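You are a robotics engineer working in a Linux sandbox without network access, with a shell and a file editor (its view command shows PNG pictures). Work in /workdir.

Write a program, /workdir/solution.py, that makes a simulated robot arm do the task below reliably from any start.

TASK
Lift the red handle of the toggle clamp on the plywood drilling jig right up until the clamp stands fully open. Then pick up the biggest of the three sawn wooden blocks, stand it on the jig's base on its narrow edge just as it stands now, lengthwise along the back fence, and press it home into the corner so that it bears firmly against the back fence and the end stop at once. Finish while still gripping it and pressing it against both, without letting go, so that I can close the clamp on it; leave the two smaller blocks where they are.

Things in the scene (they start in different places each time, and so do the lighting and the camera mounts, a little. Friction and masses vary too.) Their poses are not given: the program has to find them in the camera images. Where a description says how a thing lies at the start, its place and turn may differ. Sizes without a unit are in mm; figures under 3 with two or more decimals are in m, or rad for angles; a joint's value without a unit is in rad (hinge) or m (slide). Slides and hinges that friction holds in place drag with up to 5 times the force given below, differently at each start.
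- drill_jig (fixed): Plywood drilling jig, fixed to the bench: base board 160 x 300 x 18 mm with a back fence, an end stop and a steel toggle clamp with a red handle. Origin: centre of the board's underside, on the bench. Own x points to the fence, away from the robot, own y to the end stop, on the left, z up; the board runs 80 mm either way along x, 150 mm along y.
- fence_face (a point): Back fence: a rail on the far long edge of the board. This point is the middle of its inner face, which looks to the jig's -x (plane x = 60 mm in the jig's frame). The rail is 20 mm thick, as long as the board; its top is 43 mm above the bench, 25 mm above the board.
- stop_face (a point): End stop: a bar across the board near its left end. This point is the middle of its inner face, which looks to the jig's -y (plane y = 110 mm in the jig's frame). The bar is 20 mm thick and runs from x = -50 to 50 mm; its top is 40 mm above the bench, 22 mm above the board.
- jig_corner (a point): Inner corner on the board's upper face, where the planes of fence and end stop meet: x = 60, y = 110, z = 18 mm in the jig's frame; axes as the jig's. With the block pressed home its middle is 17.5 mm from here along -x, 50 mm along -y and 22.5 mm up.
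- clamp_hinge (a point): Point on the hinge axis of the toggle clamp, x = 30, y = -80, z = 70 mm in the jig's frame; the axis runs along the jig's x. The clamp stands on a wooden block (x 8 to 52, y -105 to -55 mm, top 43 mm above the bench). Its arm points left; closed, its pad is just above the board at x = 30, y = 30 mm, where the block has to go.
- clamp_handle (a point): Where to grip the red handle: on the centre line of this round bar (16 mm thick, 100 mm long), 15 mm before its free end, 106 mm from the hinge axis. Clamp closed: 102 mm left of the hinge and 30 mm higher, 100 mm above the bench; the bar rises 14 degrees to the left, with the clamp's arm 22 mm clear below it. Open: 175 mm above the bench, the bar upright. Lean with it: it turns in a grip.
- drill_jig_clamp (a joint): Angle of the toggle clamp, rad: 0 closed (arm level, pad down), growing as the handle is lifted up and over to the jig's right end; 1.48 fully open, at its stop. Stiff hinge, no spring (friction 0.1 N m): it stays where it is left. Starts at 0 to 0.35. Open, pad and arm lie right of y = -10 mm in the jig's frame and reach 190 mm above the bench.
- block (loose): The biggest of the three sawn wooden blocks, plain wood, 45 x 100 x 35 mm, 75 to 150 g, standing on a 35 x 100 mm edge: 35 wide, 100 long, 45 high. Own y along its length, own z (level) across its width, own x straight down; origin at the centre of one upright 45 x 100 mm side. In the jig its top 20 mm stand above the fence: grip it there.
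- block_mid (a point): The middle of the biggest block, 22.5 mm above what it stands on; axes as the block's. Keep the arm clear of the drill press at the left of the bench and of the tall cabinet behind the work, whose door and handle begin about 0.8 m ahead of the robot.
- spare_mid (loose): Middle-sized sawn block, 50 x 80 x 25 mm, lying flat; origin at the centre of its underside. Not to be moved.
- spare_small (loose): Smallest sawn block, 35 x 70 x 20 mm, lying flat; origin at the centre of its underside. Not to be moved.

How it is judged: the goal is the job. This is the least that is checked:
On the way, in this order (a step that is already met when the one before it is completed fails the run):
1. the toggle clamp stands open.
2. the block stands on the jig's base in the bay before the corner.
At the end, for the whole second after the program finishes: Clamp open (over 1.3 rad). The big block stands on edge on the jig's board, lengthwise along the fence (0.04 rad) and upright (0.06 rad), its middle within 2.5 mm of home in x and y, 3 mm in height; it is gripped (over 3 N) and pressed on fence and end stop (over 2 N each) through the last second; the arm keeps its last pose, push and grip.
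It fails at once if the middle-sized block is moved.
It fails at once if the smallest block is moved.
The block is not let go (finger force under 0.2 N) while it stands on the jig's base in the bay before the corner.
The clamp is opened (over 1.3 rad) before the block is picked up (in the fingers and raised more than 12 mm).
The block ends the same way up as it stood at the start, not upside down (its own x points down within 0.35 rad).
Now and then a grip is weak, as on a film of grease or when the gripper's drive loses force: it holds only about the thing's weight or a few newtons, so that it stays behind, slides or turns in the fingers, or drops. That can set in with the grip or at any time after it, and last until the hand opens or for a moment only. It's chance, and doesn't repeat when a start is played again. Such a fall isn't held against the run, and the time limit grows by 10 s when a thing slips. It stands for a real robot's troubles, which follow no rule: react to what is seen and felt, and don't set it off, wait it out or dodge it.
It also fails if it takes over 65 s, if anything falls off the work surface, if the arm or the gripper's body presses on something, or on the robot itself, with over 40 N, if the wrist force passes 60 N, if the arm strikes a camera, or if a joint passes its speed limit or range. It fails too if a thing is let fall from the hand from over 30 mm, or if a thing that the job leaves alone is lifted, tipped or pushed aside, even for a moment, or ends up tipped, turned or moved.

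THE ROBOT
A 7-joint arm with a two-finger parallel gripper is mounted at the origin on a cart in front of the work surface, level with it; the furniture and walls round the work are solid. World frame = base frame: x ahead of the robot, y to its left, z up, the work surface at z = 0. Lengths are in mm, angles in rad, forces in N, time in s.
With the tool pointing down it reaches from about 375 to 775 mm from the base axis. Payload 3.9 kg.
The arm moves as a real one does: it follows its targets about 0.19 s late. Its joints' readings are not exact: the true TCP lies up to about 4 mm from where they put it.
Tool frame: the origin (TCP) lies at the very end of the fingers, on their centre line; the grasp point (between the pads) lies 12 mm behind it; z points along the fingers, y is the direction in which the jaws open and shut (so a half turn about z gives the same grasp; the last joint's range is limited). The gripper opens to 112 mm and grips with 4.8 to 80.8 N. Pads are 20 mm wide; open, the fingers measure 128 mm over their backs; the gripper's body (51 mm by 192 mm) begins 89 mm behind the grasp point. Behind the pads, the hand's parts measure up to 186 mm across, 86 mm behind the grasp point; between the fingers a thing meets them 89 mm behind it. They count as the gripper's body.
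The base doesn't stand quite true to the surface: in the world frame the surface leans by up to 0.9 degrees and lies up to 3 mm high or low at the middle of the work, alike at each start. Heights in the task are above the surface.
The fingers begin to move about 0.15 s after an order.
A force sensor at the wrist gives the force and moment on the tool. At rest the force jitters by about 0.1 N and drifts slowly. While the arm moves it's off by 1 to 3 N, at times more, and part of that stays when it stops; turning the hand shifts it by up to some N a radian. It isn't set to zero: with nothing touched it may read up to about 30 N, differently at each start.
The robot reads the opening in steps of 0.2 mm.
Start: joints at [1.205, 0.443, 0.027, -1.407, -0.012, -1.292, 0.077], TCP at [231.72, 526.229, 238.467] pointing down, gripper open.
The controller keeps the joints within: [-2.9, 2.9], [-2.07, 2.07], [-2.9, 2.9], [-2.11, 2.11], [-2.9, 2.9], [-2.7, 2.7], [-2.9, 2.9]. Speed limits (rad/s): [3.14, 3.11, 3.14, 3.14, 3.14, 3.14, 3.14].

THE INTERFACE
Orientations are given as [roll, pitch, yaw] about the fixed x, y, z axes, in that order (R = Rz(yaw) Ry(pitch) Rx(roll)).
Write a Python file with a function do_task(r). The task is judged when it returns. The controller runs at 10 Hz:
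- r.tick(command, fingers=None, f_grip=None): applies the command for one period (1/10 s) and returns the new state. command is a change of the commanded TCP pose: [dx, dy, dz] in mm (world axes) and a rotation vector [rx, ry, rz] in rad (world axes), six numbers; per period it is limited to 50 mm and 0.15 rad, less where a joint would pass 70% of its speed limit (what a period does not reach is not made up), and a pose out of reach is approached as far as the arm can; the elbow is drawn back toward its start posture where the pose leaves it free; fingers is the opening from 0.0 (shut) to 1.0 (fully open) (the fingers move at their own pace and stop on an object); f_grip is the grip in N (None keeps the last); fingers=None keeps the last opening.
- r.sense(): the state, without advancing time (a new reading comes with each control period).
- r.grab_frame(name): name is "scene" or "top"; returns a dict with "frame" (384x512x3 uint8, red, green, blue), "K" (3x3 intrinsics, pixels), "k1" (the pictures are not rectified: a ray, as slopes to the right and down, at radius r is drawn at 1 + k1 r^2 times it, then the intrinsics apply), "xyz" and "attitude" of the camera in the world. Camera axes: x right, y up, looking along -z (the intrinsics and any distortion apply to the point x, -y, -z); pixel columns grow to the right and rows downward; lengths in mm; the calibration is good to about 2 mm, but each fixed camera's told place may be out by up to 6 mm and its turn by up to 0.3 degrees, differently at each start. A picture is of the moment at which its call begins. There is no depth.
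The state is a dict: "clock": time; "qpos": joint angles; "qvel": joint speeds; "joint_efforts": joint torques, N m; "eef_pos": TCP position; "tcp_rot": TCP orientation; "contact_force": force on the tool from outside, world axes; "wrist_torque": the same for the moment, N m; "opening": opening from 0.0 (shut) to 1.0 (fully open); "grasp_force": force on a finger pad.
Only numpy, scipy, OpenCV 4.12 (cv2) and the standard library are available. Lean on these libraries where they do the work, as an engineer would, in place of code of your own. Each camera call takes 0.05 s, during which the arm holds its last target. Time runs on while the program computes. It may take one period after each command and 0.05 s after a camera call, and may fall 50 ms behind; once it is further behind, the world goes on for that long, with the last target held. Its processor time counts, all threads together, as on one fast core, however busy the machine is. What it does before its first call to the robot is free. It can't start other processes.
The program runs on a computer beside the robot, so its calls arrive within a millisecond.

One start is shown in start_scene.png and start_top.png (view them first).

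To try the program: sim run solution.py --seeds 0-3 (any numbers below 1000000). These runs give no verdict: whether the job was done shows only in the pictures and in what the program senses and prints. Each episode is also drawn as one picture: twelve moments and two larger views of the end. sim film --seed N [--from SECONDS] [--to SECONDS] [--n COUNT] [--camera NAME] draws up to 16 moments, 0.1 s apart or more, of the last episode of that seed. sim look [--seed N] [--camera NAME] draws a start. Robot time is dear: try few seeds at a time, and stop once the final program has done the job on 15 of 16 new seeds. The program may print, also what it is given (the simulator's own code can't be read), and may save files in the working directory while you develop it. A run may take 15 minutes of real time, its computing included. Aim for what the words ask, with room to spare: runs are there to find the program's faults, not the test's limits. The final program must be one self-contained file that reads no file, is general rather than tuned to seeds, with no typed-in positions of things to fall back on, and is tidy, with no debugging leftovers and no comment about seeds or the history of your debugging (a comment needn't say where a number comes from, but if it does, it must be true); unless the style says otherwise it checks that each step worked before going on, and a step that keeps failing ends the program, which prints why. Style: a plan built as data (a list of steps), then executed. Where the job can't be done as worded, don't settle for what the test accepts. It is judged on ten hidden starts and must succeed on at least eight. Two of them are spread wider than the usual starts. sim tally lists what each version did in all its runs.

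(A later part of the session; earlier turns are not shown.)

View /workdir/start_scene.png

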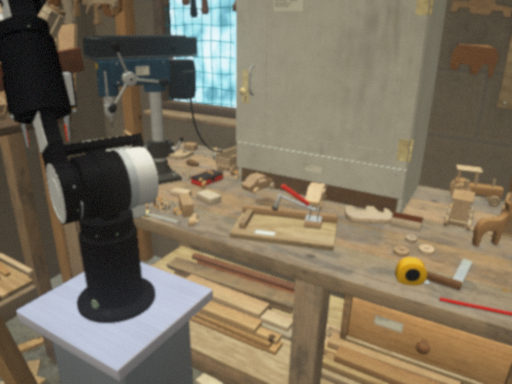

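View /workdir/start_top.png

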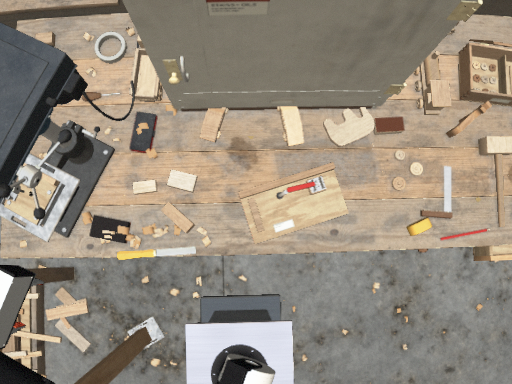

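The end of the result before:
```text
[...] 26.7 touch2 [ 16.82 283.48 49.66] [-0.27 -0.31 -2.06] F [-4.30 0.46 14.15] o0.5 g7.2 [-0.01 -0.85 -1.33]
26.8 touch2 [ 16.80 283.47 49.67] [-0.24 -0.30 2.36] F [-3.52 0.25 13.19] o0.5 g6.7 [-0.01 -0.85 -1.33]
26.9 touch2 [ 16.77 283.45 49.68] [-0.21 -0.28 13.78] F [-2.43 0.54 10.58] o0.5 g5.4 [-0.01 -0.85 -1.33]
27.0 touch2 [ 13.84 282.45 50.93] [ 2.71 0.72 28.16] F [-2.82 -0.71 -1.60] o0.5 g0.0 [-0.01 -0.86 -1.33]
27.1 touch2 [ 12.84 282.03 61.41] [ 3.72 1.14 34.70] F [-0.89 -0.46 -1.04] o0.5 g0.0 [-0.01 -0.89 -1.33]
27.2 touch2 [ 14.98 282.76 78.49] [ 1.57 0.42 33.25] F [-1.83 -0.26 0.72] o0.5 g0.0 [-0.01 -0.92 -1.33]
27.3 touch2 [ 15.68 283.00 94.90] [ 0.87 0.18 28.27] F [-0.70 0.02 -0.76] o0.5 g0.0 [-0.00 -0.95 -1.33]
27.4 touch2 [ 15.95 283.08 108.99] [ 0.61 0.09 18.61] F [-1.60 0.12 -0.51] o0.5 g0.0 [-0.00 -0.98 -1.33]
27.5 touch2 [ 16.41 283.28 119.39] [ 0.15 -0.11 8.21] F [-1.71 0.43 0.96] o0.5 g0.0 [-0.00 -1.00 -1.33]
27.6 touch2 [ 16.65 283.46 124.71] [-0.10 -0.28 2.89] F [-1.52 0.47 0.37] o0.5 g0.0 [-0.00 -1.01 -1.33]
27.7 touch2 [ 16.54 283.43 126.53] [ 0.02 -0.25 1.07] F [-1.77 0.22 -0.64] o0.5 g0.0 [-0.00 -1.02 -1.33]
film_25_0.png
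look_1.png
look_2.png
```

View /workdir/pics/film_25_0.png

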